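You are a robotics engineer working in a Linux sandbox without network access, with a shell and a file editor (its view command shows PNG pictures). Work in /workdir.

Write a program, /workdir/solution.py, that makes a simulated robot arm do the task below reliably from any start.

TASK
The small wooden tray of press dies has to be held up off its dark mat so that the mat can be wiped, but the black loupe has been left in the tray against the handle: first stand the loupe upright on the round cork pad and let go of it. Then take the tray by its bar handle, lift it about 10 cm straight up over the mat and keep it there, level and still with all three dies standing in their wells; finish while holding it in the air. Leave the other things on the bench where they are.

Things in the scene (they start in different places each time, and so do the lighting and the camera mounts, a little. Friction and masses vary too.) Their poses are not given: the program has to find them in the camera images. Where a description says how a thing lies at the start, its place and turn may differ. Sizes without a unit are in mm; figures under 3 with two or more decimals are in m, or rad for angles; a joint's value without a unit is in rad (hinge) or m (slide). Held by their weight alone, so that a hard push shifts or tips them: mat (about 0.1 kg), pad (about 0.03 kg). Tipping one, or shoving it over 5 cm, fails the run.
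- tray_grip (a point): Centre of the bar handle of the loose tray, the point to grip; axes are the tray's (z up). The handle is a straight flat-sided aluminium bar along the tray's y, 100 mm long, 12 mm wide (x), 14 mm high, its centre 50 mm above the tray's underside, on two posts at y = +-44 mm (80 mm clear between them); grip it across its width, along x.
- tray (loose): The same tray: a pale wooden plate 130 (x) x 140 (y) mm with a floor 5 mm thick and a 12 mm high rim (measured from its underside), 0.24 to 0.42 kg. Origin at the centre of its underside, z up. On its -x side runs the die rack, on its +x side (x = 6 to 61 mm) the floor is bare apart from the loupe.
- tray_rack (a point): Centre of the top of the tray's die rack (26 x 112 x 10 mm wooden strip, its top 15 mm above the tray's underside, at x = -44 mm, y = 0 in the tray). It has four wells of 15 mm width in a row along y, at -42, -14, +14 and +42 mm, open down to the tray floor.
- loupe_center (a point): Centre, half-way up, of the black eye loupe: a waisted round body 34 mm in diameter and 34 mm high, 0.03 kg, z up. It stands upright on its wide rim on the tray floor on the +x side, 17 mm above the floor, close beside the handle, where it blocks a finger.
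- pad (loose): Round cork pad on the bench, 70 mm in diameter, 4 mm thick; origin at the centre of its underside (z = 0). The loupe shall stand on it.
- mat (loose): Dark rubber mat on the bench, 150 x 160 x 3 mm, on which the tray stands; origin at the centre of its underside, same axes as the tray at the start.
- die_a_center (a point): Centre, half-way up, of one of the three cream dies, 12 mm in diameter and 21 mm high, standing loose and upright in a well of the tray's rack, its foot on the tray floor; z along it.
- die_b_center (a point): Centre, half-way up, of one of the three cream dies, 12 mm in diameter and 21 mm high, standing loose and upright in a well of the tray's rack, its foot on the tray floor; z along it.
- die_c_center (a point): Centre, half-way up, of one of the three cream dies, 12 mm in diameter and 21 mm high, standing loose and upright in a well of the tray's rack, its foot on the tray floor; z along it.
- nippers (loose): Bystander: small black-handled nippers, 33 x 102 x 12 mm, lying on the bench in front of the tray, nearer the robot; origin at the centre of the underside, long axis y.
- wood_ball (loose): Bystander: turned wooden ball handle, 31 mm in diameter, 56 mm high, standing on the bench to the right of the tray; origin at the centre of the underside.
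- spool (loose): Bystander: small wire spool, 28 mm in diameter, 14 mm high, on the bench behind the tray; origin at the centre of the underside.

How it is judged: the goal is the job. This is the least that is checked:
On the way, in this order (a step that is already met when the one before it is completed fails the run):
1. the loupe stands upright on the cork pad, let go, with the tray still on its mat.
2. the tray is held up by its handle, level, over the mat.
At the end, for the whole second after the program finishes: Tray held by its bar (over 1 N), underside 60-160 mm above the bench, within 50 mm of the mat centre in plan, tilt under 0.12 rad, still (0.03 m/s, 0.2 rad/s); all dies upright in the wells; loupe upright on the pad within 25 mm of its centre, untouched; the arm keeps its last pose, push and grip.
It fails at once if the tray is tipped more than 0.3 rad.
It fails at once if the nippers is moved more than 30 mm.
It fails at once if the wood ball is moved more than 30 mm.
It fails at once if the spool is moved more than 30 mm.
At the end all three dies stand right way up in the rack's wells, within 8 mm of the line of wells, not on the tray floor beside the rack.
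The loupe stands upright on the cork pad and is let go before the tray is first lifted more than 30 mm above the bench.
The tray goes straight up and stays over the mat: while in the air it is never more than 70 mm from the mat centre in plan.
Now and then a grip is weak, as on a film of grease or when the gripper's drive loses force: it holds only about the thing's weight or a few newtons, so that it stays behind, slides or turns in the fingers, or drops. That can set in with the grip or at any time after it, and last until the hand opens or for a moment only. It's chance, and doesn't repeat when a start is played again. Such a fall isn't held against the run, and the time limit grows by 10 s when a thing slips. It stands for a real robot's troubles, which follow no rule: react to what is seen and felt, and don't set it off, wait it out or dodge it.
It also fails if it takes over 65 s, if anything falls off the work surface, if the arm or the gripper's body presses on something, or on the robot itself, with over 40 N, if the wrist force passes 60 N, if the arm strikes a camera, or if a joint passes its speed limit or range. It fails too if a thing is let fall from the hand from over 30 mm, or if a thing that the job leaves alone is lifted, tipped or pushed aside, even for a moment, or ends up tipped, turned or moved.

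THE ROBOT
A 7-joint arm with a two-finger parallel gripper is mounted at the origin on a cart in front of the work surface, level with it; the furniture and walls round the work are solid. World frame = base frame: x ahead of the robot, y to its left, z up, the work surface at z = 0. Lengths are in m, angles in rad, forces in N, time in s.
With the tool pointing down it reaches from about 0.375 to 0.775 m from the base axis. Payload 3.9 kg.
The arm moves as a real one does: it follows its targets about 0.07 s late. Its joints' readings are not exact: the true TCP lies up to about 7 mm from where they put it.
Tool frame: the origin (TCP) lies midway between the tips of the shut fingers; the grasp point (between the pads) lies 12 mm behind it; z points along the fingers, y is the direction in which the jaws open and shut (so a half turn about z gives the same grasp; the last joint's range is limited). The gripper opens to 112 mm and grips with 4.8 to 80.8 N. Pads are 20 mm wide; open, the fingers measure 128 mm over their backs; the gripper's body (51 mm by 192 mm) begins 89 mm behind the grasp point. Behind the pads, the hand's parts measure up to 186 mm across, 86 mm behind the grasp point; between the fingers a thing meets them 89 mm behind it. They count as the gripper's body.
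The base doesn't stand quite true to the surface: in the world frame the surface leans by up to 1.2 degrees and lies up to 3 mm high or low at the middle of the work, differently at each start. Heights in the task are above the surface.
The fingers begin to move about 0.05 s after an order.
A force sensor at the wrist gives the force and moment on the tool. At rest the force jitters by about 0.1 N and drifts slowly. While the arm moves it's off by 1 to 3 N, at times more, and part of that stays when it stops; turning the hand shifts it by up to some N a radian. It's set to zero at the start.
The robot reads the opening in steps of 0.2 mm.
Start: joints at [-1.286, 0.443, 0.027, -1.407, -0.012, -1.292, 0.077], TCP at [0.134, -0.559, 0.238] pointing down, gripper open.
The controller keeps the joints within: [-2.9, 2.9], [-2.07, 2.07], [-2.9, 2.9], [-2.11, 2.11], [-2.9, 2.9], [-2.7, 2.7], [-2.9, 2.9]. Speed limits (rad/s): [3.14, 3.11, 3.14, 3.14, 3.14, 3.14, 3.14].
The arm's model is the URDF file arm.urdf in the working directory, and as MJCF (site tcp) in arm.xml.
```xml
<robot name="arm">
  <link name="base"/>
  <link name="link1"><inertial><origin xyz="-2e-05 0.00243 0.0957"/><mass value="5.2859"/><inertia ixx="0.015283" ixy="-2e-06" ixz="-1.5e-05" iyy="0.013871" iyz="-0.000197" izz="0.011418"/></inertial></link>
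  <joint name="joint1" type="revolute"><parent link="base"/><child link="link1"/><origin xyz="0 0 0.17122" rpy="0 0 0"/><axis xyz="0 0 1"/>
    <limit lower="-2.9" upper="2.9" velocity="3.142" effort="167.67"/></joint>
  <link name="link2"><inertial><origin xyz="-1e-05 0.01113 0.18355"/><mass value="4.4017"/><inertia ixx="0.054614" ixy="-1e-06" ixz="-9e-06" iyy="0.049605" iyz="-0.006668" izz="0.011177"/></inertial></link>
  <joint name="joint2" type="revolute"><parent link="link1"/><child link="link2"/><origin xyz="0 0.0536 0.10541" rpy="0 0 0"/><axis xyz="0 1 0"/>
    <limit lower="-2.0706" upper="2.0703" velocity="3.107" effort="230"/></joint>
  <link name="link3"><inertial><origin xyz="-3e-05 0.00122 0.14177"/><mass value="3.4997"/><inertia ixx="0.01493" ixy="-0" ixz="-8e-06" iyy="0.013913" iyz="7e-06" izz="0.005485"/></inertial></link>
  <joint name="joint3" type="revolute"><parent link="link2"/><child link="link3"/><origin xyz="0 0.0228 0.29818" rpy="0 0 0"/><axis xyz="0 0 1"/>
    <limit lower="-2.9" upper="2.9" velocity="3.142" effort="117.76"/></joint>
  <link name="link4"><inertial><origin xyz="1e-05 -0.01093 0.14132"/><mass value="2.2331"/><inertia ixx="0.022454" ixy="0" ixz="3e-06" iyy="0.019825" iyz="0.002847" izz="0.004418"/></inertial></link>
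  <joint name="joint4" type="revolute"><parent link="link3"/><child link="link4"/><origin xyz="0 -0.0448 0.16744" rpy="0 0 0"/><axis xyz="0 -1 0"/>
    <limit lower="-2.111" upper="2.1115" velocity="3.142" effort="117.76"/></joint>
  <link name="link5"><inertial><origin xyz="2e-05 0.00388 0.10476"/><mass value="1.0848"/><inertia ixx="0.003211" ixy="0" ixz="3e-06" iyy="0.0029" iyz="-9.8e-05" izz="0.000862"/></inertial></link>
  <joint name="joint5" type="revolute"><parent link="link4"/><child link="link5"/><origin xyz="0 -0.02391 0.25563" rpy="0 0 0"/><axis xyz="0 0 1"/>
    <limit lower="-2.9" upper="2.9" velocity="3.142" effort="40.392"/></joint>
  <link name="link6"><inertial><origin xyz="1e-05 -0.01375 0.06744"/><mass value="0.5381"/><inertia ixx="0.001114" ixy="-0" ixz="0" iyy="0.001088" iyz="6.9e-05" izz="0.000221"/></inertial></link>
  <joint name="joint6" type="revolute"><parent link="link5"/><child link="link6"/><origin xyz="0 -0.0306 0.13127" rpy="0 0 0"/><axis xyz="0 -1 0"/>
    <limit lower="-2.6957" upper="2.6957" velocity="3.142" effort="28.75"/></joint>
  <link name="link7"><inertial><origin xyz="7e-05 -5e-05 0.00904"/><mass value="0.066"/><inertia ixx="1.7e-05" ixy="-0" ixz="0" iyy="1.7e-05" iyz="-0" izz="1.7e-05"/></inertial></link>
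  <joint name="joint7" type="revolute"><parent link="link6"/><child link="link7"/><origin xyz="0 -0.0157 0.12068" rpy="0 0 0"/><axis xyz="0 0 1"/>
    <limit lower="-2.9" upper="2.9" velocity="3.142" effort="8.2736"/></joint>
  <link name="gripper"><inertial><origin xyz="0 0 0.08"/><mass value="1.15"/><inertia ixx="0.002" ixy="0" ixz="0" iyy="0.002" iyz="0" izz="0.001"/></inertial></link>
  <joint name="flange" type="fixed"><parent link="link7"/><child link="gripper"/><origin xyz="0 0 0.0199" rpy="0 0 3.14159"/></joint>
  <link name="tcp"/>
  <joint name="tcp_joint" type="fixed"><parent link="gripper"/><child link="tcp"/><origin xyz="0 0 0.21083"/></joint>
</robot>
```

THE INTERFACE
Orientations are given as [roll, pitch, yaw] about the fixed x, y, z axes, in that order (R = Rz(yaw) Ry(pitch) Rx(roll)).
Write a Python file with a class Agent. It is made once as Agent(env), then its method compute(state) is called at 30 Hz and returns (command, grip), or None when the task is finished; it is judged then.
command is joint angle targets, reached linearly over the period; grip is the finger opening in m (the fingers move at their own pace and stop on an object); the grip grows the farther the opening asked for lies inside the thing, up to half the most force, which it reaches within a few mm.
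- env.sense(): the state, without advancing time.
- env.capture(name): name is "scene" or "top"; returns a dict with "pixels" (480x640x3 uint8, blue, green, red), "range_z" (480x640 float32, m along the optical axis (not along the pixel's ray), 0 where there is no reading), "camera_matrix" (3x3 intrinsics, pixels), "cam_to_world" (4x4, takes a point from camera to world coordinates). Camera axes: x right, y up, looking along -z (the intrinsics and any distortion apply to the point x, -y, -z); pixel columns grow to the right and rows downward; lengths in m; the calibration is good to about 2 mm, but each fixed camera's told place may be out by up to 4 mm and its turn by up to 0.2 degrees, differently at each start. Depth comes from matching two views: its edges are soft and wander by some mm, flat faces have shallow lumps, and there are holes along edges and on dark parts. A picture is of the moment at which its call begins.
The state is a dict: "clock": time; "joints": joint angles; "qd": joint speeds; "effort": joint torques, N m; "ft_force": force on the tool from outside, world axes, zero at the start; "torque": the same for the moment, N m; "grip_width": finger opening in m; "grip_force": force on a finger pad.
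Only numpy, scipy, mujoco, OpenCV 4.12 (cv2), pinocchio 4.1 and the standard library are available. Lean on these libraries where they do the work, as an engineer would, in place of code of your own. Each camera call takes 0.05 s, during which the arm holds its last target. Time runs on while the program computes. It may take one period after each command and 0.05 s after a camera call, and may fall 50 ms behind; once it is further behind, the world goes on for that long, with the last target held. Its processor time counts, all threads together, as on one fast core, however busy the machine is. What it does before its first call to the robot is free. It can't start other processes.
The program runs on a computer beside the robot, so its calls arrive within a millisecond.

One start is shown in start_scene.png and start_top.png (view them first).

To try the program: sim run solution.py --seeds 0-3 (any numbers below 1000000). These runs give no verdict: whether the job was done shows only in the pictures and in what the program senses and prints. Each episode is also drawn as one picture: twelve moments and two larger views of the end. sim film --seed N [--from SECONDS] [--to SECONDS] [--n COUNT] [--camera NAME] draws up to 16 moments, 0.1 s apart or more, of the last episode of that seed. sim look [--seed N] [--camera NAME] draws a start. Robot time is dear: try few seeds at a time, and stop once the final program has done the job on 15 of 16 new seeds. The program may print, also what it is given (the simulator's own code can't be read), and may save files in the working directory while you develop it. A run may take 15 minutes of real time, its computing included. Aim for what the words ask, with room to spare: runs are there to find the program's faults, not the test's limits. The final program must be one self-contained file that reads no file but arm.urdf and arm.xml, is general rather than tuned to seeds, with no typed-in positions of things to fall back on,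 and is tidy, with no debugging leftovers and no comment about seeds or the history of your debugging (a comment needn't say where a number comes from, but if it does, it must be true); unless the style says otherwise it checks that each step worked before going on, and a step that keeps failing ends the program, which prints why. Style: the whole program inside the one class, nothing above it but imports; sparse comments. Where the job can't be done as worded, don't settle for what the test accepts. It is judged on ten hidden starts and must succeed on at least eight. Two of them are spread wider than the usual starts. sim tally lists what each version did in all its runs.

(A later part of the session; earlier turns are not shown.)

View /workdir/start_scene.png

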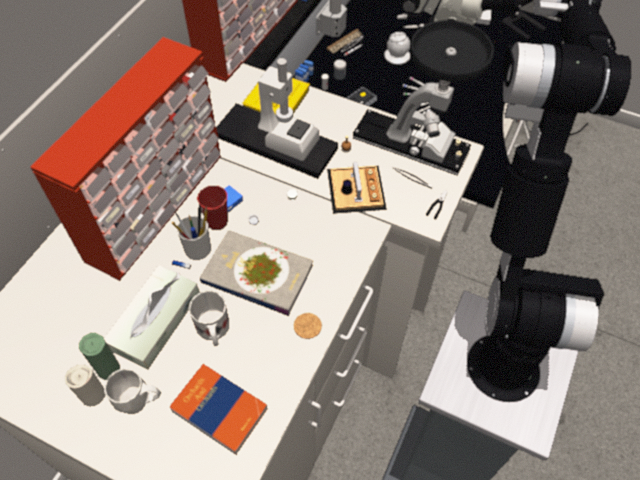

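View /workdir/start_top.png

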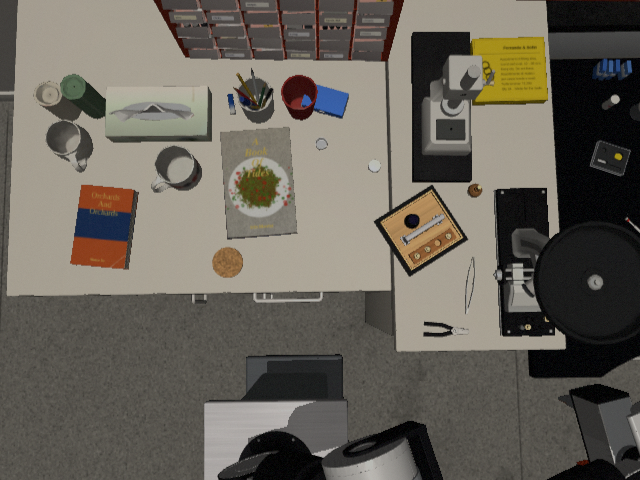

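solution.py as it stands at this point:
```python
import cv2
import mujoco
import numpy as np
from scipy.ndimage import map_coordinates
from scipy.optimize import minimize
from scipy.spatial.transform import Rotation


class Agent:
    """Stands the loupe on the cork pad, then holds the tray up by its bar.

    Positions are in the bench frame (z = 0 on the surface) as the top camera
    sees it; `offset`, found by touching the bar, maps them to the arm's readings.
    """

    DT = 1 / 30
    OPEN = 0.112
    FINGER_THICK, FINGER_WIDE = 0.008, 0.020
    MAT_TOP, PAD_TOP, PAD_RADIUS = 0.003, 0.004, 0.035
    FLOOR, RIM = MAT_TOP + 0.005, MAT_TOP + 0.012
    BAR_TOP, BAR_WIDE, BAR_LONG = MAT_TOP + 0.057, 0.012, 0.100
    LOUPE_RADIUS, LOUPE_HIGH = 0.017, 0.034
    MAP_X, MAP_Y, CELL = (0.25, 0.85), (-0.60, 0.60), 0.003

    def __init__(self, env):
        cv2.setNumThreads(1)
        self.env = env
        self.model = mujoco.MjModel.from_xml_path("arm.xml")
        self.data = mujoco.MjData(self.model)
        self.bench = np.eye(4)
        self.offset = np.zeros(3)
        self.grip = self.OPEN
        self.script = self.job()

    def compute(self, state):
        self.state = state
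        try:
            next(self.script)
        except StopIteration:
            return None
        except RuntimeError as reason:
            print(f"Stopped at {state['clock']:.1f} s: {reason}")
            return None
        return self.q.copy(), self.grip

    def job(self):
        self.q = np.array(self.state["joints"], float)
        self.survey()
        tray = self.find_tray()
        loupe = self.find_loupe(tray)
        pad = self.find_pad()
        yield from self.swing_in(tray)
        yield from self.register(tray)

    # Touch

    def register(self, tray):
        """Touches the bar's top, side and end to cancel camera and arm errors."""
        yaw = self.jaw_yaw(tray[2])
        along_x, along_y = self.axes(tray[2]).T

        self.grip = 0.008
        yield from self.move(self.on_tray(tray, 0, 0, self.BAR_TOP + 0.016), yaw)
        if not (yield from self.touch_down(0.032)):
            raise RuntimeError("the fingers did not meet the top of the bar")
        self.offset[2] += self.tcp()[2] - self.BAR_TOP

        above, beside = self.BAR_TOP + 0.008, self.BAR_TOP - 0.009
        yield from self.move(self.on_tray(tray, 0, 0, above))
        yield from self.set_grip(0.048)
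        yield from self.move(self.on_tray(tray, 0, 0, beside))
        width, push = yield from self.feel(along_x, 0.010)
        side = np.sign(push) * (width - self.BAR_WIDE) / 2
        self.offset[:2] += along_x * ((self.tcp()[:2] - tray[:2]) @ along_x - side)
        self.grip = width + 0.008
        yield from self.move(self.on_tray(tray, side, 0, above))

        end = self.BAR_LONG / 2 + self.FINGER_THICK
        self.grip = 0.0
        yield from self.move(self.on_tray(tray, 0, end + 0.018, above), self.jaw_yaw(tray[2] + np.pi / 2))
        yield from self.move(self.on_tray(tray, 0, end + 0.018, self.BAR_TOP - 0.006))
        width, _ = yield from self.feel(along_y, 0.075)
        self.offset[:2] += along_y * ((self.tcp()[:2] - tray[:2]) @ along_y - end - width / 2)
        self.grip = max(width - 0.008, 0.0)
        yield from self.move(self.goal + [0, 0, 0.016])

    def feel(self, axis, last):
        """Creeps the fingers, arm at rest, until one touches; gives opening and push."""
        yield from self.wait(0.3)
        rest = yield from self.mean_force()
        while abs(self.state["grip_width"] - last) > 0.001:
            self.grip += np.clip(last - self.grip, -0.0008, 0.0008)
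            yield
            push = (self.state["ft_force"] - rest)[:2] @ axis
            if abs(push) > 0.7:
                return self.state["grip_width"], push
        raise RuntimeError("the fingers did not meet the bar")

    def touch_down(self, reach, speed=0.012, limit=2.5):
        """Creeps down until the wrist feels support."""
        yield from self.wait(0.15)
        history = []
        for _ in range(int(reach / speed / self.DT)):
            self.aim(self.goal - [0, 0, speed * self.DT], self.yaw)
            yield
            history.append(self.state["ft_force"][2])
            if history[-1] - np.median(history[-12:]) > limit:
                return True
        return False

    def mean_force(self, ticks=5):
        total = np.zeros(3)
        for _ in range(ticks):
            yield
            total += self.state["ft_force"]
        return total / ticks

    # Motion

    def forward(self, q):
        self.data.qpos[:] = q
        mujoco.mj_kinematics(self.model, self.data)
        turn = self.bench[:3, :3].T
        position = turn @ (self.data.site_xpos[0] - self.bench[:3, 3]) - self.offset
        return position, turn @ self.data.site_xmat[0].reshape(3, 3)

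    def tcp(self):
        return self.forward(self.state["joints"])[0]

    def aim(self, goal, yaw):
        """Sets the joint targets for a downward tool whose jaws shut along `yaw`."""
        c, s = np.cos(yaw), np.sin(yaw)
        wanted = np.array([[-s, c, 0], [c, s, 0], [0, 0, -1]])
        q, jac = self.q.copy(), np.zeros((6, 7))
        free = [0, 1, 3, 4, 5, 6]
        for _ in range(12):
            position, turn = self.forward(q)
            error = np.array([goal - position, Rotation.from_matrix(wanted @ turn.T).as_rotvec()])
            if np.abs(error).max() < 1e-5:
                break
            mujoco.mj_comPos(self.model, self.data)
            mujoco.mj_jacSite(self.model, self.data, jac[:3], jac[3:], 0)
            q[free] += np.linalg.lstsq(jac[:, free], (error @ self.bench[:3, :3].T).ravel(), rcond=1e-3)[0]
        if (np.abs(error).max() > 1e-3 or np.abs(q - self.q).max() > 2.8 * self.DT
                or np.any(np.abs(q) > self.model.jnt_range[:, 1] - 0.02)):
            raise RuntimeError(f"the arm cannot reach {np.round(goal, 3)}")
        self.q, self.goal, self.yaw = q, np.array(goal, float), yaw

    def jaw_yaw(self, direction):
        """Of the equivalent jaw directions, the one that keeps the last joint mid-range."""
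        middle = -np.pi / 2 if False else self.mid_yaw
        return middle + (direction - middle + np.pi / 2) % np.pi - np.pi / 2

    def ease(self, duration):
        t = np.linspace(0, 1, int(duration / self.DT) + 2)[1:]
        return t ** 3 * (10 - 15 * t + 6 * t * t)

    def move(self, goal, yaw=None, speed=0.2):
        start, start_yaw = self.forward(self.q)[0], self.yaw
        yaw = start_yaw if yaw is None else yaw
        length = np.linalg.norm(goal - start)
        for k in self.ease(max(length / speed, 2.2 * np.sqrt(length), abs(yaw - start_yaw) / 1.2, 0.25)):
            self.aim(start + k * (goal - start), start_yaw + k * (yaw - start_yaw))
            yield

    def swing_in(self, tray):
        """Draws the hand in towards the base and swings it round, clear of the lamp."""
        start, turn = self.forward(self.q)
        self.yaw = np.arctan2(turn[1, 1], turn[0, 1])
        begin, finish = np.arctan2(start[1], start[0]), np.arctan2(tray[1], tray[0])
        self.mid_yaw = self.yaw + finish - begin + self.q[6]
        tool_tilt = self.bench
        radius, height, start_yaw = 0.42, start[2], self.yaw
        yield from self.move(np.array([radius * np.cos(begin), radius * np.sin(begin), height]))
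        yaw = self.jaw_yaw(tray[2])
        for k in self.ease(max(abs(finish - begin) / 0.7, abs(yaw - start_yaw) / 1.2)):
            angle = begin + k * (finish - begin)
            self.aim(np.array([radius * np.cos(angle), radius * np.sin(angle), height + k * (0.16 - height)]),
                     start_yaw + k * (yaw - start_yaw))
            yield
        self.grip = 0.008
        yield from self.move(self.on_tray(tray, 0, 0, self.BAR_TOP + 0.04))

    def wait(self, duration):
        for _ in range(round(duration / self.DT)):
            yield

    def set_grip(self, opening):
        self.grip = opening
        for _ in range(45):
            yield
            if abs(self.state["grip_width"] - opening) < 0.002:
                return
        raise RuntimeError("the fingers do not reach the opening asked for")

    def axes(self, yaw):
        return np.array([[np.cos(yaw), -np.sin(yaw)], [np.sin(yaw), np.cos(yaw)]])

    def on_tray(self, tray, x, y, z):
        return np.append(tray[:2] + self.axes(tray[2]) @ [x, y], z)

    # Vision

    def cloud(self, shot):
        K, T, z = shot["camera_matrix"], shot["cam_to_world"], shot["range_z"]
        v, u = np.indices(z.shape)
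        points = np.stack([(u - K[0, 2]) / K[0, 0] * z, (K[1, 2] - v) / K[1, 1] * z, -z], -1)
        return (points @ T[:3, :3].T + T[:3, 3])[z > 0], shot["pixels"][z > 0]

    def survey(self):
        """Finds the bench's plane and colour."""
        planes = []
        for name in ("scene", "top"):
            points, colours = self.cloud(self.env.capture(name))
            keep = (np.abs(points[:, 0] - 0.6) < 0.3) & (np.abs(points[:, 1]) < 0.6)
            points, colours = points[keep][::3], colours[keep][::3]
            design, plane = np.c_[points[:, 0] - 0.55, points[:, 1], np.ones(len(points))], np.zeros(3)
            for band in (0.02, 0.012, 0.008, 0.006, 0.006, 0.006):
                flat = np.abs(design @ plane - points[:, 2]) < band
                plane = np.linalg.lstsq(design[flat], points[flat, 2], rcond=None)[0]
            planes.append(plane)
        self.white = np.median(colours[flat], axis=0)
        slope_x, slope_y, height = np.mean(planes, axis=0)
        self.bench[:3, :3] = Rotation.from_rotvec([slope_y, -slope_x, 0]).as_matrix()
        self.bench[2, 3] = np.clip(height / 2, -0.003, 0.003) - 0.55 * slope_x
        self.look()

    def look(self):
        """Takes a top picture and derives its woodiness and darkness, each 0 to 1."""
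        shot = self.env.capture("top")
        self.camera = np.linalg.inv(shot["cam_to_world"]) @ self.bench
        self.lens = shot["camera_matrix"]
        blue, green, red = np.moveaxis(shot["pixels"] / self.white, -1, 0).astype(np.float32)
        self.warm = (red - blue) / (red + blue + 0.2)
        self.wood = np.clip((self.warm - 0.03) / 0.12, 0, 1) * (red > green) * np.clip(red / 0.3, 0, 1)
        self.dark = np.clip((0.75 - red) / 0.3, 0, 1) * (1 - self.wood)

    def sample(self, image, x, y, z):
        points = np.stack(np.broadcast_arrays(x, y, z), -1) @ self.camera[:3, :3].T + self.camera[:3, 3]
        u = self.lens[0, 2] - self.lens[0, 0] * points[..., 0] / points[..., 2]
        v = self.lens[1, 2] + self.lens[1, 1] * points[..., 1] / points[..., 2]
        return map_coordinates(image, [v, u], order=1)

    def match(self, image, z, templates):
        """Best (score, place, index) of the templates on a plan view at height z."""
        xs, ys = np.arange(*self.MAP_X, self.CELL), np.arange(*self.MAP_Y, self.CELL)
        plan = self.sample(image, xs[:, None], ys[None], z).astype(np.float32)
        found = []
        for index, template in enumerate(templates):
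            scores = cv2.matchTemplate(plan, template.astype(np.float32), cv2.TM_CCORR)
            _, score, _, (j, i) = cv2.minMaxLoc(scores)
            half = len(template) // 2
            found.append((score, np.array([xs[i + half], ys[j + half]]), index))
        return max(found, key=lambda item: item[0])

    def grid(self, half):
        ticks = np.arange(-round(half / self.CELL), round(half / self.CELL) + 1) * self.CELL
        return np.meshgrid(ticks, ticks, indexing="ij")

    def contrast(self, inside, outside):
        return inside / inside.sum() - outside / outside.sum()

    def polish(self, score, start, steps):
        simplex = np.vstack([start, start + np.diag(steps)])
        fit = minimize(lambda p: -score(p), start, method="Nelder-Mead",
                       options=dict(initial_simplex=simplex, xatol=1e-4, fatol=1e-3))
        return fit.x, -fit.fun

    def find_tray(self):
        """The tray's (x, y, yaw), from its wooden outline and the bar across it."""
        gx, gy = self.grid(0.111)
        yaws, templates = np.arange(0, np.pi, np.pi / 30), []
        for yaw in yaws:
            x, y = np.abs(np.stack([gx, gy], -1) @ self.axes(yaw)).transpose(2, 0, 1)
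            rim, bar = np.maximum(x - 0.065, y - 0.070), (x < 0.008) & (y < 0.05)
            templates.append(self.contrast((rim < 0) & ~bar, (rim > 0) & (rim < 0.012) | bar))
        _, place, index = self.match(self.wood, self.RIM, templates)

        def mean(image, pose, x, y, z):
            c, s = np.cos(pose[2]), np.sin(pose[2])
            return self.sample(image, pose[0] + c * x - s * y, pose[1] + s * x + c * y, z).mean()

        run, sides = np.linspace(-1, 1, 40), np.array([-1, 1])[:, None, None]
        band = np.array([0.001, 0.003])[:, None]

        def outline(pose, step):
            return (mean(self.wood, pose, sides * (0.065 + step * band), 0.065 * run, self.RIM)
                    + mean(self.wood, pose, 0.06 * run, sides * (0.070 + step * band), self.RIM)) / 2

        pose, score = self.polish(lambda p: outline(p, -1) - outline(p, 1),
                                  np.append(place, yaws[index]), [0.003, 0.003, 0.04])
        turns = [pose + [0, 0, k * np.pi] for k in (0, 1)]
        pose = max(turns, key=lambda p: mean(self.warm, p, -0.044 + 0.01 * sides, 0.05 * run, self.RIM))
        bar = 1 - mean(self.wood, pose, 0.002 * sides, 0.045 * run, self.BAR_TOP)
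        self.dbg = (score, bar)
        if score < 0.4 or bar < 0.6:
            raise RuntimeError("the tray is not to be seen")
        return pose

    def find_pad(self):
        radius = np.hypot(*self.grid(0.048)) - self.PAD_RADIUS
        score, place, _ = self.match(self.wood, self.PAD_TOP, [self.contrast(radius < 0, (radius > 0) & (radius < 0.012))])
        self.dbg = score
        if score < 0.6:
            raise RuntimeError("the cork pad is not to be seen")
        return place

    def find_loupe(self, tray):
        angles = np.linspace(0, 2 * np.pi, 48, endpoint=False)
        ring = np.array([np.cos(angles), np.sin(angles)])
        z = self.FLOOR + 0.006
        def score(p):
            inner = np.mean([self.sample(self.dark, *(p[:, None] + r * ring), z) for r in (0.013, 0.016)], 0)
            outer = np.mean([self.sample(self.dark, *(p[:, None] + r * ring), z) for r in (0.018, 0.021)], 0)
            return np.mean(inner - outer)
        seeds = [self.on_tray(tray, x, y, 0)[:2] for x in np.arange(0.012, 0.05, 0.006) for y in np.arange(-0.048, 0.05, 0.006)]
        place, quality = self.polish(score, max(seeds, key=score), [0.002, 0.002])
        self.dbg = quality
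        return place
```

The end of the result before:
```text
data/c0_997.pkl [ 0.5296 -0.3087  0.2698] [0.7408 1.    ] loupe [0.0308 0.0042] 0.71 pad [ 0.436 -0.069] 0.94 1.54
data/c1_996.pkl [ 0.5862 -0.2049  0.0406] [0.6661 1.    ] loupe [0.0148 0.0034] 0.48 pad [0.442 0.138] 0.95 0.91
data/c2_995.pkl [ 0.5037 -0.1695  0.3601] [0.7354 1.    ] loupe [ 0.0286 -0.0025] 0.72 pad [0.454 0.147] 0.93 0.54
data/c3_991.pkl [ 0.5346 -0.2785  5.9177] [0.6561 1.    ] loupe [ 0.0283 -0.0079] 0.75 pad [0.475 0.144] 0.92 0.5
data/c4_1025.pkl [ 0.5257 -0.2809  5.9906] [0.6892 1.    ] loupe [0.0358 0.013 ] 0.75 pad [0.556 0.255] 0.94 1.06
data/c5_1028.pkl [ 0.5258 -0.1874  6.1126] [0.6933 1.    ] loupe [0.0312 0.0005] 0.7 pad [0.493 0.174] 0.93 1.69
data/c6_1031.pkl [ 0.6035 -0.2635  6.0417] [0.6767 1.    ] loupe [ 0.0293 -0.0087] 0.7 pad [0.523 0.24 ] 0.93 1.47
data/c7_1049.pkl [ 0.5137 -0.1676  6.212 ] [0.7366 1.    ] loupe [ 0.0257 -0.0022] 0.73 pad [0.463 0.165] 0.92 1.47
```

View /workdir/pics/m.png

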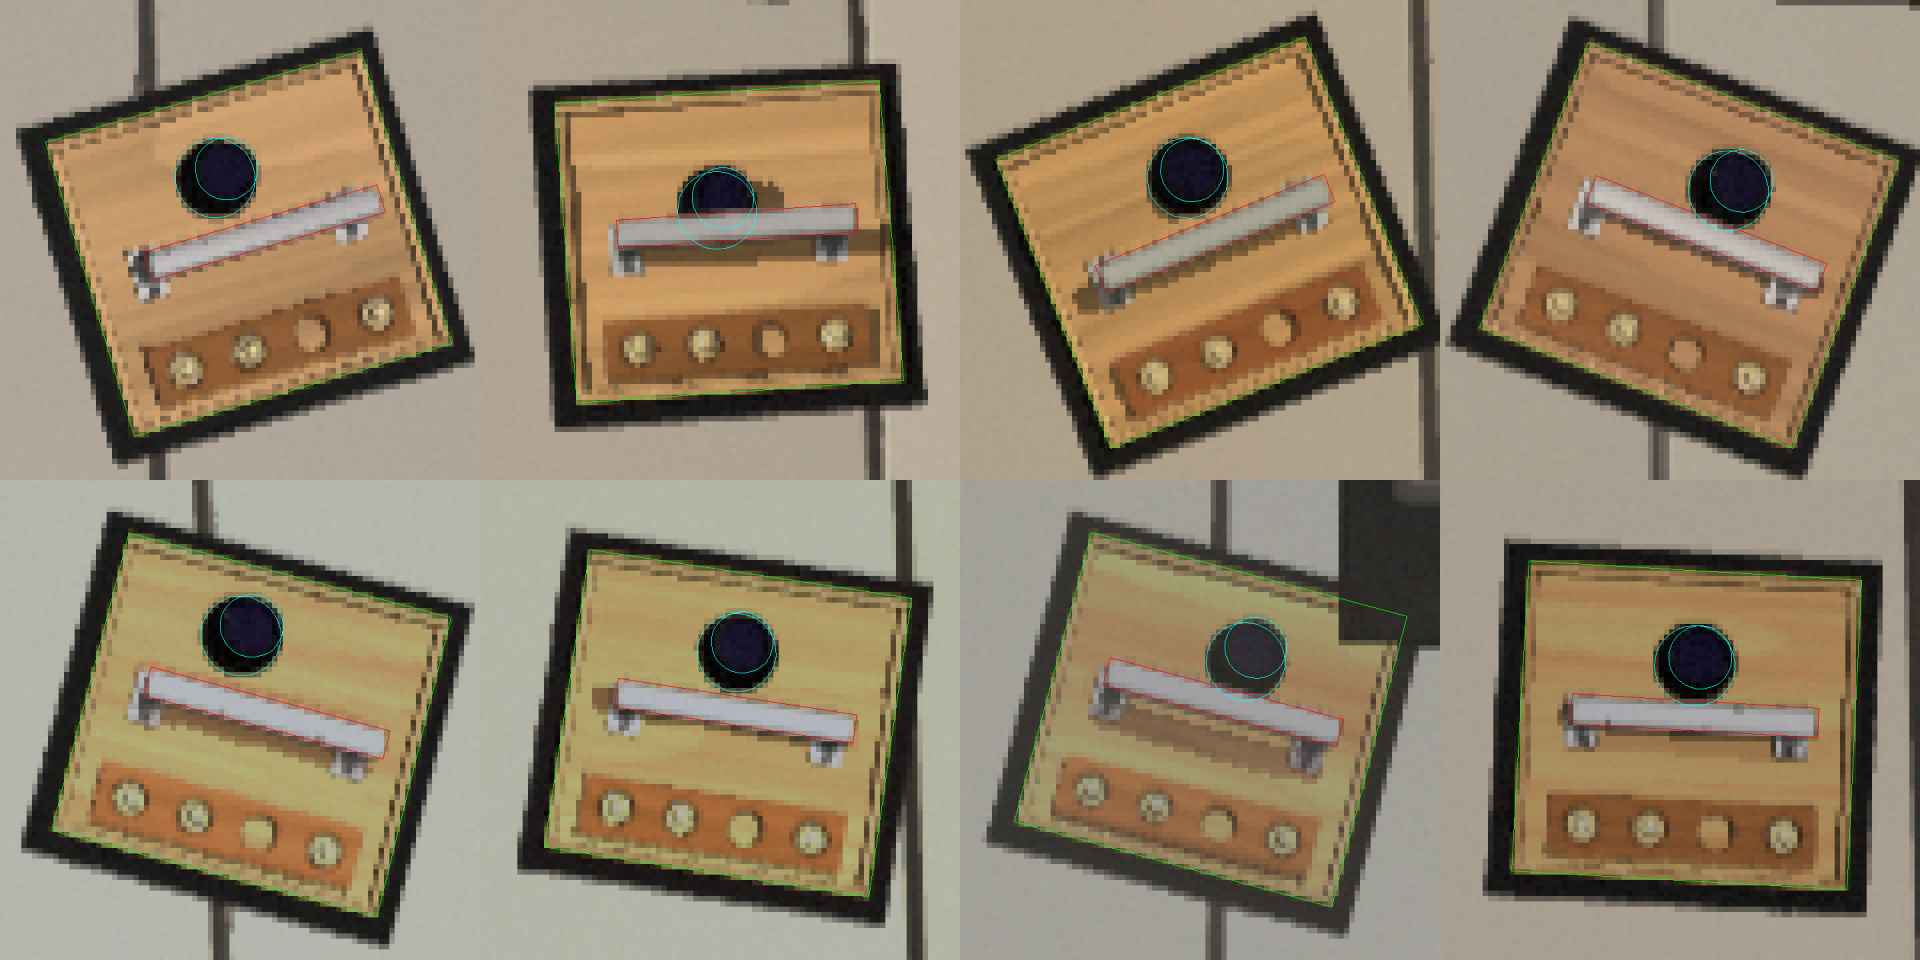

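```bash
cd /workdir; python - <<'E'
s=open('solution.py').read()
s=s.replace("(red > green)","(red > 0.85 * green)")
s=s.replace("        middle = -np.pi / 2 if False else self.mid_yaw\n        return middle + (direction - middle + np.pi / 2) % np.pi - np.pi / 2","        return self.mid_yaw + (direction - self.mid_yaw + np.pi / 2) % np.pi - np.pi / 2")
s=s.replace("        tool_tilt = self.bench\n","")
open('solution.py','w').write(s)
E
cat > devtail.py <<'E'

import pickle, os, time
_Base = Agent
class Agent(_Base):
    def __init__(s, env):
        s.log=[]; s.shots=[]; s.ev=[]
        class E:
            def capture(_, n):
                c=env.capture(n); s.shots.append((s.state['clock'],n,c)); return c
            def sense(_): return env.sense()
        super().__init__(E())
    def compute(s, st):
        r=super().compute(st)
        g=s.script; names=[]
        while g is not None and getattr(g,'gi_frame',None) is not None:
            names.append(f"{g.gi_code.co_name}:{g.gi_frame.f_lineno}"); g=g.gi_yieldfrom
        s.log.append((st,s.tcp(),getattr(s,'goal',np.zeros(3)).copy(),s.grip,s.offset.copy(),names))
        if r is None:
            for n in ('top','scene'): s.env.capture(n)
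            f=f'/workdir/logs/{int(time.time()*10)%10000000}_{os.getpid()}.pkl'
            pickle.dump((s.log,s.shots),open(f,'wb')); print(f,'offset',np.round(s.offset*1000,1))
        return r
E
cat > lg.py <<'E'
import pickle,sys,numpy as np
np.set_printoptions(precision=2,suppress=True,linewidth=200)
log,shots=pickle.load(open(sys.argv[1],'rb'))
a,b,k=[float(x) for x in sys.argv[2:5]]
for st,p,g,gr,off,n in log[::int(k)]:
    if a<=st['clock']<=b: print(f"{st['clock']:.2f}",np.round(p*1000,1),np.round((g-p)*1000,1),f"g{gr*1000:.1f} w{st['grip_width']*1000:.1f} f{st['grip_force']:.1f}",st['ft_force'],st['torque'],' '.join(n[-3:]))
E
mkdir -p logs; cat solution.py devtail.py > dev.py; sim run dev.py --seeds 2-3
```

```text
seed 2: ran (15.23 s, 1.68 s of it while the program computed)
  peaks (forces smoothed over 0.04 s; joint_speed as a share of its limit): {'wrist_N': 9.27, 'joint_speed': 0.64}
  printed:
    /workdir/logs/2176716_1213.pkl offset [1.3 4.6 0.7]
seed 3: ran (15.26 s, 1.84 s of it while the program computed)
  peaks (forces smoothed over 0.04 s; joint_speed as a share of its limit): {'wrist_N': 12.32, 'joint_speed': 0.65}
  printed:
    /workdir/logs/2176712_1214.pkl offset [-5.7  5.1 -5. ]
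seed 2 drawn, picture: /workdir/pics/film_10_2.png
seed 3 drawn, picture: /workdir/pics/film_10_3.png
2 run
```

```bash
cd /workdir; python lg.py logs/2176712_1214.pkl 6.3 15 2
```

View /workdir/pics/film_10_3.png

```text
6.33 [ 529.5 -309.    67.9] [ 0.1  0.2 -1.1] g8.0 w8.0 f0.0 [-0.2  -0.03 -0.06] [-0.    0.03  0.  ] job:53 register:64 touch_down:105
6.39 [ 529.5 -309.    67.1] [ 0.1  0.2 -1.1] g8.0 w8.0 f0.0 [ 0.02  0.19 -0.36] [0.01 0.03 0.01] job:53 register:64 touch_down:105
6.46 [ 529.5 -308.9   66.3] [ 0.1  0.2 -1.1] g8.0 w8.0 f0.0 [ 0.08 -0.17 -0.01] [-0.01  0.03 -0.01] job:53 register:64 touch_down:105
6.53 [ 529.5 -309.    65.5] [ 0.1  0.2 -1.1] g8.0 w8.0 f0.0 [-0.44  0.01 -0.17] [-0.01  0.03  0.  ] job:53 register:64 touch_down:105
6.59 [ 529.5 -308.9   64.7] [ 0.1  0.2 -1.1] g8.0 w8.0 f0.0 [0.04 0.15 0.35] [ 0.01  0.03 -0.  ] job:53 register:64 touch_down:105
6.66 [ 529.5 -308.9   63.9] [ 0.1  0.2 -1.1] g8.0 w8.0 f0.0 [-0.09  0.51 -0.09] [ 0.01  0.03 -0.01] job:53 register:64 touch_down:105
6.72 [ 529.5 -308.9   63.1] [ 0.1  0.2 -1.1] g8.0 w8.0 f0.0 [ 0.12  0.21 -0.11] [-0.    0.03  0.  ] job:53 register:64 touch_down:105
6.79 [ 529.5 -308.9   62.3] [ 0.1  0.2 -1.1] g8.0 w8.0 f0.0 [ 0.01  0.05 -0.34] [ 0.    0.02 -0.  ] job:53 register:64 touch_down:105
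6.86 [ 529.5 -308.9   61.5] [ 0.1  0.2 -1.1] g8.0 w8.0 f0.0 [-0.28  0.19 -0.39] [ 0.    0.03 -0.  ] job:53 register:64 touch_down:105
6.92 [ 529.5 -308.9   60.7] [ 0.1  0.2 -1.1] g8.0 w8.0 f0.0 [-0.1   0.   -0.14] [ 0.01  0.03 -0.  ] job:53 register:64 touch_down:105
6.99 [ 529.5 -308.9   59.9] [ 0.1  0.2 -1.1] g8.0 w8.0 f0.0 [ 0.21 -0.19 -0.36] [-0.    0.03 -0.  ] job:53 register:64 touch_down:105
7.06 [ 529.5 -308.9   59.1] [ 0.1  0.2 -1.1] g8.0 w8.0 f0.0 [ 0.06 -0.25  0.03] [-0.01  0.03  0.  ] job:53 register:64 touch_down:105
7.12 [ 529.5 -308.9   58.3] [ 0.1  0.2 -1.1] g8.0 w8.0 f0.0 [ 0.1  -0.24 -0.58] [0.   0.03 0.  ] job:53 register:64 touch_down:105
7.19 [ 529.5 -308.9   57.5] [ 0.1  0.2 -1.1] g8.0 w8.0 f0.0 [-0.11 -0.22 -0.21] [ 0.    0.03 -0.  ] job:53 register:64 touch_down:105
7.26 [ 529.5 -308.9   56.7] [ 0.1  0.2 -1.1] g8.0 w8.0 f0.0 [ 0.05 -0.21 -0.33] [0.   0.03 0.  ] job:53 register:64 touch_down:105
7.33 [ 529.5 -308.9   55.9] [ 0.1  0.2 -1.1] g8.0 w8.0 f0.0 [-0.16 -0.36 -0.16] [-0.    0.03 -0.01] job:53 register:64 touch_down:105
7.39 [ 529.5 -308.9   55.1] [ 0.1  0.2 -1.1] g8.0 w8.0 f0.7 [-0.39 -0.1   0.74] [0.02 0.03 0.  ] job:53 register:64 touch_down:105
7.46 [ 529.5 -309.    60. ] [ 0.1  0.2 -0. ] g8.0 w8.0 f6.1 [-1.91  1.6  11.87] [0.44 0.24 0.02] job:53 register:69 move:163
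7.53 [ 529.5 -309.    60. ] [0.1 0.2 3.5] g8.0 w8.0 f6.1 [-1.79  1.59 11.93] [0.46 0.23 0.03] job:53 register:69 move:163
7.59 [ 529.5 -309.    60. ] [0.1 0.2 7.1] g8.0 w8.0 f5.9 [-0.98  1.02 11.41] [0.32 0.04 0.02] job:53 register:69 move:163
7.66 [ 528.6 -308.5   60.3] [ 1.  -0.3  7.7] g8.0 w8.0 f0.0 [-0.55 -0.33 -0.8 ] [0.02 0.04 0.  ] job:53 register:69 move:163
7.72 [ 526.7 -307.6   61.1] [ 2.8 -1.2  6.9] g48.0 w8.0 f0.0 [-0.29 -0.39 -0.07] [ 0.01  0.05 -0.01] job:53 register:70 set_grip:189
7.79 [ 526.4 -307.4   61.8] [ 3.1 -1.4  6.2] g48.0 w10.7 f0.0 [-0.58 -0.25 -0.62] [ 0.01  0.04 -0.  ] job:53 register:70 set_grip:189
7.86 [ 527.1 -307.7   63.1] [ 2.5 -1.   4.9] g48.0 w17.6 f0.0 [-0.34 -0.57 -0.26] [-0.    0.01 -0.01] job:53 register:70 set_grip:189
7.92 [ 527.8 -308.1   64.4] [ 1.7 -0.6  3.6] g48.0 w25.6 f0.0 [-0.29 -0.21  0.08] [ 0.    0.02 -0.  ] job:53 register:70 set_grip:189
7.99 [ 528.4 -308.4   65.6] [ 1.2 -0.4  2.4] g48.0 w33.8 f0.0 [-0.49 -0.04 -0.24] [0.   0.03 0.  ] job:53 register:70 set_grip:189
8.06 [ 528.8 -308.6   66.4] [ 0.8 -0.2  1.6] g48.0 w42.2 f0.0 [ 0.04 -0.23 -0.21] [0.   0.02 0.  ] job:53 register:70 set_grip:189
8.12 [ 529.  -308.7   67. ] [ 0.5 -0.   0.8] g48.0 w46.5 f0.0 [-0.12 -0.34 -0.11] [-0.    0.03  0.01] job:53 register:71 move:163
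8.19 [ 529.2 -308.8   67.4] [ 0.4  0.1 -2.9] g48.0 w47.6 f0.0 [-0.11 -0.46 -0.25] [-0.    0.02 -0.01] job:53 register:71 move:163
8.26 [ 529.2 -308.8   67.3] [ 0.4  0.1 -9.6] g48.0 w48.0 f0.0 [-0.74  0.14 -0.16] [ 0.03  0.07 -0.  ] job:53 register:71 move:163
8.32 [ 531.7 -310.1   66.4] [ -2.1   1.3 -14.1] g48.0 w48.0 f0.0 [ 0.18 -0.32  1.29] [ 0.    0.02 -0.  ] job:53 register:71 move:163
8.39 [ 533.4 -310.9   61.4] [ -3.8   2.1 -10.4] g48.0 w48.0 f0.0 [-0.11 -1.44  0.98] [-0.02 -0.03 -0.  ] job:53 register:71 move:163
8.46 [ 531.8 -310.1   55.9] [-2.2  1.4 -4.9] g48.0 w48.0 f0.0 [-0.04  0.04 -0.96] [0.01 0.04 0.  ] register:72 feel:89 wait:184
8.53 [ 530.6 -309.5   53.4] [-1.   0.7 -2.4] g48.0 w48.0 f0.0 [ 0.04 -0.05 -0.86] [ 0.02  0.05 -0.  ] register:72 feel:89 wait:184
8.59 [ 530.4 -309.4   52.8] [-0.8  0.7 -1.8] g48.0 w48.0 f0.0 [ 0.13  0.01 -0.4 ] [ 0.    0.03 -0.  ] register:72 feel:89 wait:184
8.66 [ 530.3 -309.4   52.6] [-0.8  0.6 -1.6] g48.0 w48.0 f0.0 [ 0.06  0.16 -0.28] [0.   0.02 0.  ] register:72 feel:89 wait:184
8.72 [ 530.1 -309.3   52.3] [-0.6  0.5 -1.3] g48.0 w48.0 f0.0 [ 0.15  0.07 -0.38] [0.   0.03 0.  ] register:72 feel:90 mean_force:114
8.79 [ 529.9 -309.2   51.9] [-0.4  0.4 -0.9] g48.0 w48.0 f0.0 [-0.08  0.12 -0.22] [-0.    0.02  0.  ] register:72 feel:90 mean_force:114
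8.86 [ 529.8 -309.1   51.6] [-0.2  0.3 -0.6] g48.0 w48.0 f0.0 [-0.04 -0.03 -0.4 ] [0.01 0.03 0.  ] register:72 feel:90 mean_force:114
8.93 [ 529.7 -309.    51.4] [-0.1  0.3 -0.4] g46.4 w48.0 f0.0 [-0.01 -0.11 -0.28] [0.01 0.03 0.  ] job:53 register:72 feel:93
8.99 [ 529.6 -309.    51.2] [-0.   0.2 -0.2] g44.8 w47.1 f0.0 [ 0.15  0.02 -0.28] [-0.    0.03 -0.  ] job:53 register:72 feel:93
9.06 [ 529.5 -309.1   51.2] [ 0.1  0.4 -0.2] g43.2 w45.9 f0.0 [-0.06  0.09 -0.34] [-0.01  0.04  0.01] job:53 register:72 feel:93
9.12 [ 529.4 -309.2   51.1] [ 0.2  0.4 -0.1] g41.6 w44.3 f0.0 [-0.02 -0.05 -0.32] [ 0.    0.02 -0.01] job:53 register:72 feel:93
9.19 [ 529.4 -309.2   51.1] [ 0.2  0.4 -0.1] g40.0 w42.6 f0.0 [-0.1  -0.05 -0.18] [0.01 0.03 0.  ] job:53 register:72 feel:93
9.26 [ 529.4 -309.2   51.1] [ 0.2  0.4 -0.1] g38.4 w41.2 f0.0 [-0.16  0.06 -0.18] [ 0.    0.02 -0.  ] job:53 register:72 feel:93
9.32 [ 529.4 -309.2   51. ] [ 0.2  0.4 -0. ] g36.8 w39.6 f0.0 [-0.2   0.01 -0.19] [ 0.    0.03 -0.  ] job:53 register:72 feel:93
9.39 [ 529.4 -309.2   51. ] [ 0.2  0.4 -0. ] g35.2 w37.9 f0.0 [-0.18  0.01 -0.29] [-0.    0.04  0.  ] job:53 register:72 feel:93
9.46 [ 529.4 -309.2   51. ] [ 0.2  0.4 -0. ] g33.6 w36.3 f0.0 [-0.22  0.01 -0.19] [0.01 0.02 0.  ] job:53 register:72 feel:93
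9.53 [ 529.4 -309.2   51. ] [ 0.2  0.4 -0. ] g32.0 w34.6 f0.0 [-0.15 -0.07 -0.26] [ 0.    0.03 -0.  ] job:53 register:72 feel:93
9.59 [ 529.4 -309.2   51. ] [ 0.2  0.4 -0. ] g30.4 w33.2 f0.0 [-0.23 -0.03 -0.14] [ 0.01  0.03 -0.  ] job:53 register:72 feel:93
9.66 [ 529.4 -309.2   51. ] [ 0.2  0.4 -0. ] g28.8 w31.6 f0.0 [-0.1   0.04 -0.21] [ 0.01  0.03 -0.  ] job:53 register:72 feel:93
9.72 [ 529.4 -309.2   51. ] [ 0.2  0.4 -0. ] g27.2 w29.9 f0.0 [-0.16  0.03 -0.19] [0.01 0.03 0.  ] job:53 register:72 feel:93
9.79 [ 529.4 -309.2   51. ] [ 0.2  0.4 -0. ] g25.6 w28.3 f0.0 [-0.14  0.07 -0.2 ] [ 0.    0.03 -0.  ] job:53 register:72 feel:93
9.86 [ 529.4 -309.2   51. ] [ 0.2  0.4 -0. ] g24.0 w26.6 f0.0 [-0.28  0.03 -0.23] [0.01 0.03 0.01] job:53 register:72 feel:93
9.93 [ 529.4 -309.2   51. ] [ 0.2  0.4 -0. ] g22.4 w25.2 f0.0 [-0.11  0.05 -0.23] [ 0.01  0.02 -0.01] job:53 register:72 feel:93
9.99 [ 529.4 -309.2   51. ] [ 0.2  0.4 -0. ] g20.8 w23.6 f0.0 [-0.17  0.01 -0.33] [ 0.01  0.03 -0.01] job:53 register:72 feel:93
10.06 [ 529.4 -309.1   51. ] [ 0.2  0.4 -0. ] g19.2 w21.9 f0.0 [-0.2   0.05 -0.17] [0.   0.02 0.  ] job:53 register:72 feel:93
10.12 [ 533.7 -308.    51. ] [-0.1  0.4  0.2] g28.3 w20.3 f0.9 [ 1.65  1.65 -0.52] [ 0.29 -0.34  0.03] job:53 register:76 move:163
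10.19 [ 533.6 -308.1   51. ] [-0.   0.5  3.6] g28.3 w19.7 f0.0 [-0.26  0.23 -0.17] [ 0.03  0.05 -0.  ] job:53 register:76 move:163
10.26 [ 533.6 -308.1   51. ] [-0.   0.5 10.2] g28.3 w24.8 f0.0 [ 0.91 -0.85 -0.13] [-0.04 -0.06  0.  ] job:53 register:76 move:163
10.32 [ 530.8 -306.7   52.2] [ 2.8 -0.9 14.5] g28.3 w27.5 f0.0 [-0.8  -0.81 -1.7 ] [0.   0.04 0.01] job:53 register:76 move:163
10.39 [ 529.3 -306.    57.5] [ 4.2 -1.7 10.5] g28.3 w28.1 f0.0 [-0.72  1.19 -0.97] [0.04 0.1  0.  ] job:53 register:76 move:163
10.46 [ 531.1 -306.9   63.2] [ 2.5 -0.7  4.8] g0.0 w28.3 f0.0 [-1.1  -0.54  0.57] [-0.01  0.01 -0.  ] job:53 register:80 move:163
10.53 [ 532.3 -307.5   65.7] [1.  0.5 2.3] g0.0 w25.6 f0.0 [-0.11 -0.09  0.19] [-0.01  0.01  0.  ] job:53 register:80 move:163
10.59 [ 532.5 -307.6   66.4] [0.4 1.8 1.6] g0.0 w18.7 f0.0 [-0.27 -0.11 -0.52] [ 0.    0.04 -0.  ] job:53 register:80 move:163
10.66 [ 533.  -307.3   67.1] [-0.8  3.8  0.9] g0.0 w10.7 f0.0 [-0.55 -0.14 -1.15] [ 0.    0.05 -0.01] job:53 register:80 move:163
10.72 [ 533.4 -306.1   68.2] [-2.4  5.9 -0.2] g0.0 w3.3 f0.0 [ 1.19 -0.45 -1.07] [-0.05 -0.03 -0.01] job:53 register:80 move:163
10.79 [ 532.  -303.    68.4] [-2.3  7.1 -0.4] g0.0 w0.8 f0.0 [-0.99  0.18 -0.79] [-0.02  0.01 -0.  ] job:53 register:80 move:163
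10.86 [ 530.5 -299.1   68.4] [-2.7  8.4 -0.4] g0.0 w0.4 f0.0 [ 0.47  0.59 -0.56] [-0.03  0.02 -0.  ] job:53 register:80 move:163
10.93 [ 528.9 -294.3   68.4] [-3.   9.6 -0.4] g0.0 w0.4 f0.0 [-0.58 -0.23  0.26] [-0.02  0.02  0.  ] job:53 register:80 move:163
10.99 [ 527.  -288.7   68.4] [-3.3 10.4 -0.4] g0.0 w0.4 f0.0 [ 0.28 -0.46 -0.24] [-0.02  0.02 -0.  ] job:53 register:80 move:163
11.06 [ 525.  -282.4   68.4] [-3.5 10.8 -0.4] g0.0 w0.4 f0.0 [-1.11  0.99  0.75] [-0.01  0.02 -0.  ] job:53 register:80 move:163
11.12 [ 522.8 -275.7   68.5] [-3.6 10.8 -0.5] g0.0 w0.4 f0.0 [-0.5   1.31 -1.99] [0.01 0.04 0.01] job:53 register:80 move:163
11.19 [ 520.6 -268.9   68.6] [-3.6 10.5 -0.6] g0.0 w0.4 f0.0 [-0.69  1.21 -0.76] [0.01 0.05 0.01] job:53 register:80 move:163
11.26 [ 518.4 -262.2   68.6] [-3.4  9.8 -0.6] g0.0 w0.4 f0.0 [-1.18  0.43 -0.63] [0.01 0.04 0.  ] job:53 register:80 move:163
11.32 [ 516.4 -256.    68.7] [-3.1  8.7 -0.7] g0.0 w0.4 f0.0 [-2.25  0.54 -0.75] [0.03 0.05 0.02] job:53 register:80 move:163
11.39 [ 514.5 -250.4   68.8] [-2.7  7.4 -0.8] g0.0 w0.4 f0.0 [-1.37  0.15 -0.96] [0.02 0.06 0.01] job:53 register:80 move:163
11.46 [ 513.  -245.6   68.8] [-2.3  5.9 -0.8] g0.0 w0.4 f0.0 [-3.   -0.17 -0.33] [0.03 0.05 0.  ] job:53 register:80 move:163
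11.53 [ 511.8 -241.8   68.9] [-1.8  4.4 -0.9] g0.0 w0.4 f0.0 [-2.21  0.48 -0.02] [0.02 0.06 0.01] job:53 register:80 move:163
11.59 [ 510.9 -239.    68.9] [-1.4  2.9 -0.9] g0.0 w0.4 f0.0 [-1.8   0.05 -0.43] [0.03 0.06 0.01] job:53 register:80 move:163
11.66 [ 510.3 -237.3   68.9] [-1.   1.7 -0.9] g0.0 w0.4 f0.0 [-1.39 -0.41 -0.25] [0.02 0.06 0.01] job:53 register:80 move:163
11.72 [ 510.1 -236.5   68.9] [-0.8  1.  -0.9] g0.0 w0.4 f0.0 [-1.69  0.06 -0.41] [ 0.01  0.05 -0.  ] job:53 register:80 move:163
11.79 [ 510.  -236.2   68.6] [-0.6  0.7 -2.1] g0.0 w0.4 f0.0 [-1.97 -0.26 -0.33] [ 0.01  0.05 -0.  ] job:53 register:81 move:163
11.86 [ 510.  -236.2   68.2] [-0.7  0.7 -7.2] g0.0 w0.4 f0.0 [-1.72 -0.14 -0.49] [ 0.01  0.07 -0.  ] job:53 register:81 move:163
11.93 [ 511.1 -236.6   67. ] [ -1.8   1.1 -11.6] g0.0 w0.4 f0.0 [-1.23 -0.02  1.25] [-0.    0.04 -0.  ] job:53 register:81 move:163
11.99 [ 511.7 -236.8   62.7] [-2.3  1.3 -8.7] g0.0 w0.4 f0.0 [-1.19  0.25 -0.65] [-0.01  0.03  0.01] job:53 register:81 move:163
12.06 [ 510.5 -236.4   57.9] [-1.2  0.8 -3.9] g0.0 w0.4 f0.0 [-1.86 -0.25 -1.43] [-0.    0.06  0.  ] register:82 feel:89 wait:184
12.12 [ 509.6 -236.    55.8] [-0.3  0.5 -1.8] g0.0 w0.4 f0.0 [-1.66 -0.   -0.55] [ 0.02  0.07 -0.  ] register:82 feel:89 wait:184
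12.19 [ 509.6 -236.    55.4] [-0.3  0.5 -1.4] g0.0 w0.4 f0.0 [-1.57 -0.23 -0.19] [0.   0.05 0.01] register:82 feel:89 wait:184
12.26 [ 509.6 -236.    55.2] [-0.2  0.5 -1.2] g0.0 w0.4 f0.0 [-1.55 -0.13 -0.02] [-0.01  0.05  0.01] register:82 feel:89 wait:184
12.32 [ 509.6 -235.8   55. ] [-0.3  0.3 -1. ] g0.0 w0.4 f0.0 [-1.44 -0.1  -0.24] [0.01 0.05 0.  ] register:82 feel:90 mean_force:114
12.39 [ 509.6 -235.5   54.7] [-0.3  0.  -0.7] g0.0 w0.4 f0.0 [-1.67 -0.04 -0.11] [-0.01  0.06 -0.  ] register:82 feel:90 mean_force:114
12.46 [ 509.6 -235.4   54.5] [-0.3 -0.1 -0.5] g0.0 w0.4 f0.0 [-1.71 -0.35 -0.32] [-0.    0.06 -0.01] register:82 feel:90 mean_force:114
12.53 [ 509.5 -235.3   54.3] [-0.2 -0.2 -0.3] g1.6 w0.4 f0.0 [-1.85 -0.25 -0.2 ] [-0.    0.05 -0.  ] job:53 register:82 feel:93
12.59 [ 509.5 -235.3   54.2] [-0.2 -0.2 -0.2] g3.2 w0.8 f0.0 [-1.78 -0.02 -0.5 ] [0.01 0.05 0.  ] job:53 register:82 feel:93
12.66 [ 509.5 -235.3   54.1] [-0.2 -0.2 -0.1] g4.8 w2.3 f0.0 [-1.68 -0.16 -0.34] [-0.    0.05 -0.01] job:53 register:82 feel:93
12.72 [ 509.5 -235.3   54.1] [-0.1 -0.2 -0.1] g6.4 w3.7 f0.0 [-1.7  -0.14 -0.33] [-0.01  0.05 -0.  ] job:53 register:82 feel:93
12.79 [ 509.5 -235.3   54. ] [-0.1 -0.2 -0. ] g8.0 w5.3 f0.0 [-1.74 -0.21 -0.19] [ 0.    0.06 -0.01] job:53 register:82 feel:93
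12.86 [ 509.4 -235.3   54. ] [-0.1 -0.2 -0. ] g9.6 w7.0 f0.0 [-1.75 -0.18 -0.35] [ 0.    0.06 -0.01] job:53 register:82 feel:93
12.93 [ 509.4 -235.3   54. ] [-0.1 -0.2 -0. ] g11.2 w8.4 f0.0 [-1.79 -0.21 -0.38] [-0.01  0.06  0.01] job:53 register:82 feel:93
12.99 [ 509.4 -235.3   54. ] [-0.1 -0.2 -0. ] g12.8 w10.0 f0.0 [-1.77 -0.14 -0.37] [0.01 0.04 0.  ] job:53 register:82 feel:93
13.06 [ 509.4 -235.3   54. ] [-0.1 -0.2 -0. ] g14.4 w11.7 f0.0 [-1.8  -0.19 -0.43] [ 0.    0.05 -0.  ] job:53 register:82 feel:93
13.12 [ 509.4 -235.3   54. ] [-0.1 -0.2 -0. ] g16.0 w13.3 f0.0 [-1.87 -0.23 -0.32] [0.   0.05 0.  ] job:53 register:82 feel:93
13.19 [ 509.4 -235.3   54. ] [-0.1 -0.2 -0. ] g17.6 w15.0 f0.0 [-1.82 -0.23 -0.33] [ 0.01  0.05 -0.  ] job:53 register:82 feel:93
13.26 [ 509.4 -235.3   54. ] [-0.1 -0.2 -0. ] g19.2 w16.4 f0.0 [-1.83 -0.2  -0.42] [-0.    0.05  0.  ] job:53 register:82 feel:93
13.32 [ 509.4 -235.3   54. ] [-0.1 -0.2 -0. ] g20.8 w18.0 f0.0 [-1.82 -0.04 -0.29] [-0.    0.06 -0.  ] job:53 register:82 feel:93
13.39 [ 509.4 -235.3   54. ] [-0.1 -0.2 -0. ] g22.4 w19.7 f0.0 [-1.8  -0.15 -0.47] [-0.01  0.05  0.  ] job:53 register:82 feel:93
13.46 [ 509.4 -235.3   54. ] [-0.1 -0.2 -0. ] g24.0 w21.3 f0.0 [-1.68 -0.15 -0.35] [ 0.    0.05 -0.01] job:53 register:82 feel:93
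13.53 [ 509.4 -235.3   54. ] [-0.1 -0.2 -0. ] g25.6 w23.0 f0.0 [-1.71 -0.16 -0.32] [-0.01  0.06 -0.01] job:53 register:82 feel:93
13.59 [ 511.1 -241.3   54. ] [-0.2  0.1  1.2] g15.6 w24.4 f1.4 [-2.47  2.96 -0.21] [0.66 0.22 0.03] job:53 register:85 move:163
13.66 [ 511.2 -241.3   54. ] [-0.9  2.1  6.3] g15.6 w22.6 f0.0 [-1.9  -0.32 -0.27] [-0.01  0.07 -0.  ] job:53 register:85 move:163
13.72 [ 511.1 -240.4   54.5] [-1.4  3.6 12.2] g15.6 w17.6 f0.0 [-1.47 -0.98 -1.96] [-0.05 -0.    0.01] job:53 register:85 move:163
13.79 [ 509.1 -237.8   58.7] [ 0.2  2.2 11.1] g15.6 w16.0 f0.0 [-2.41 -1.01  0.16] [0.01 0.09 0.  ] job:53 register:85 move:163
13.86 [ 509.  -235.9   65. ] [0.4 0.3 5. ] g15.6 w15.8 f0.0 [-2.37 -0.53  0.25] [ 0.04  0.07 -0.  ]
```

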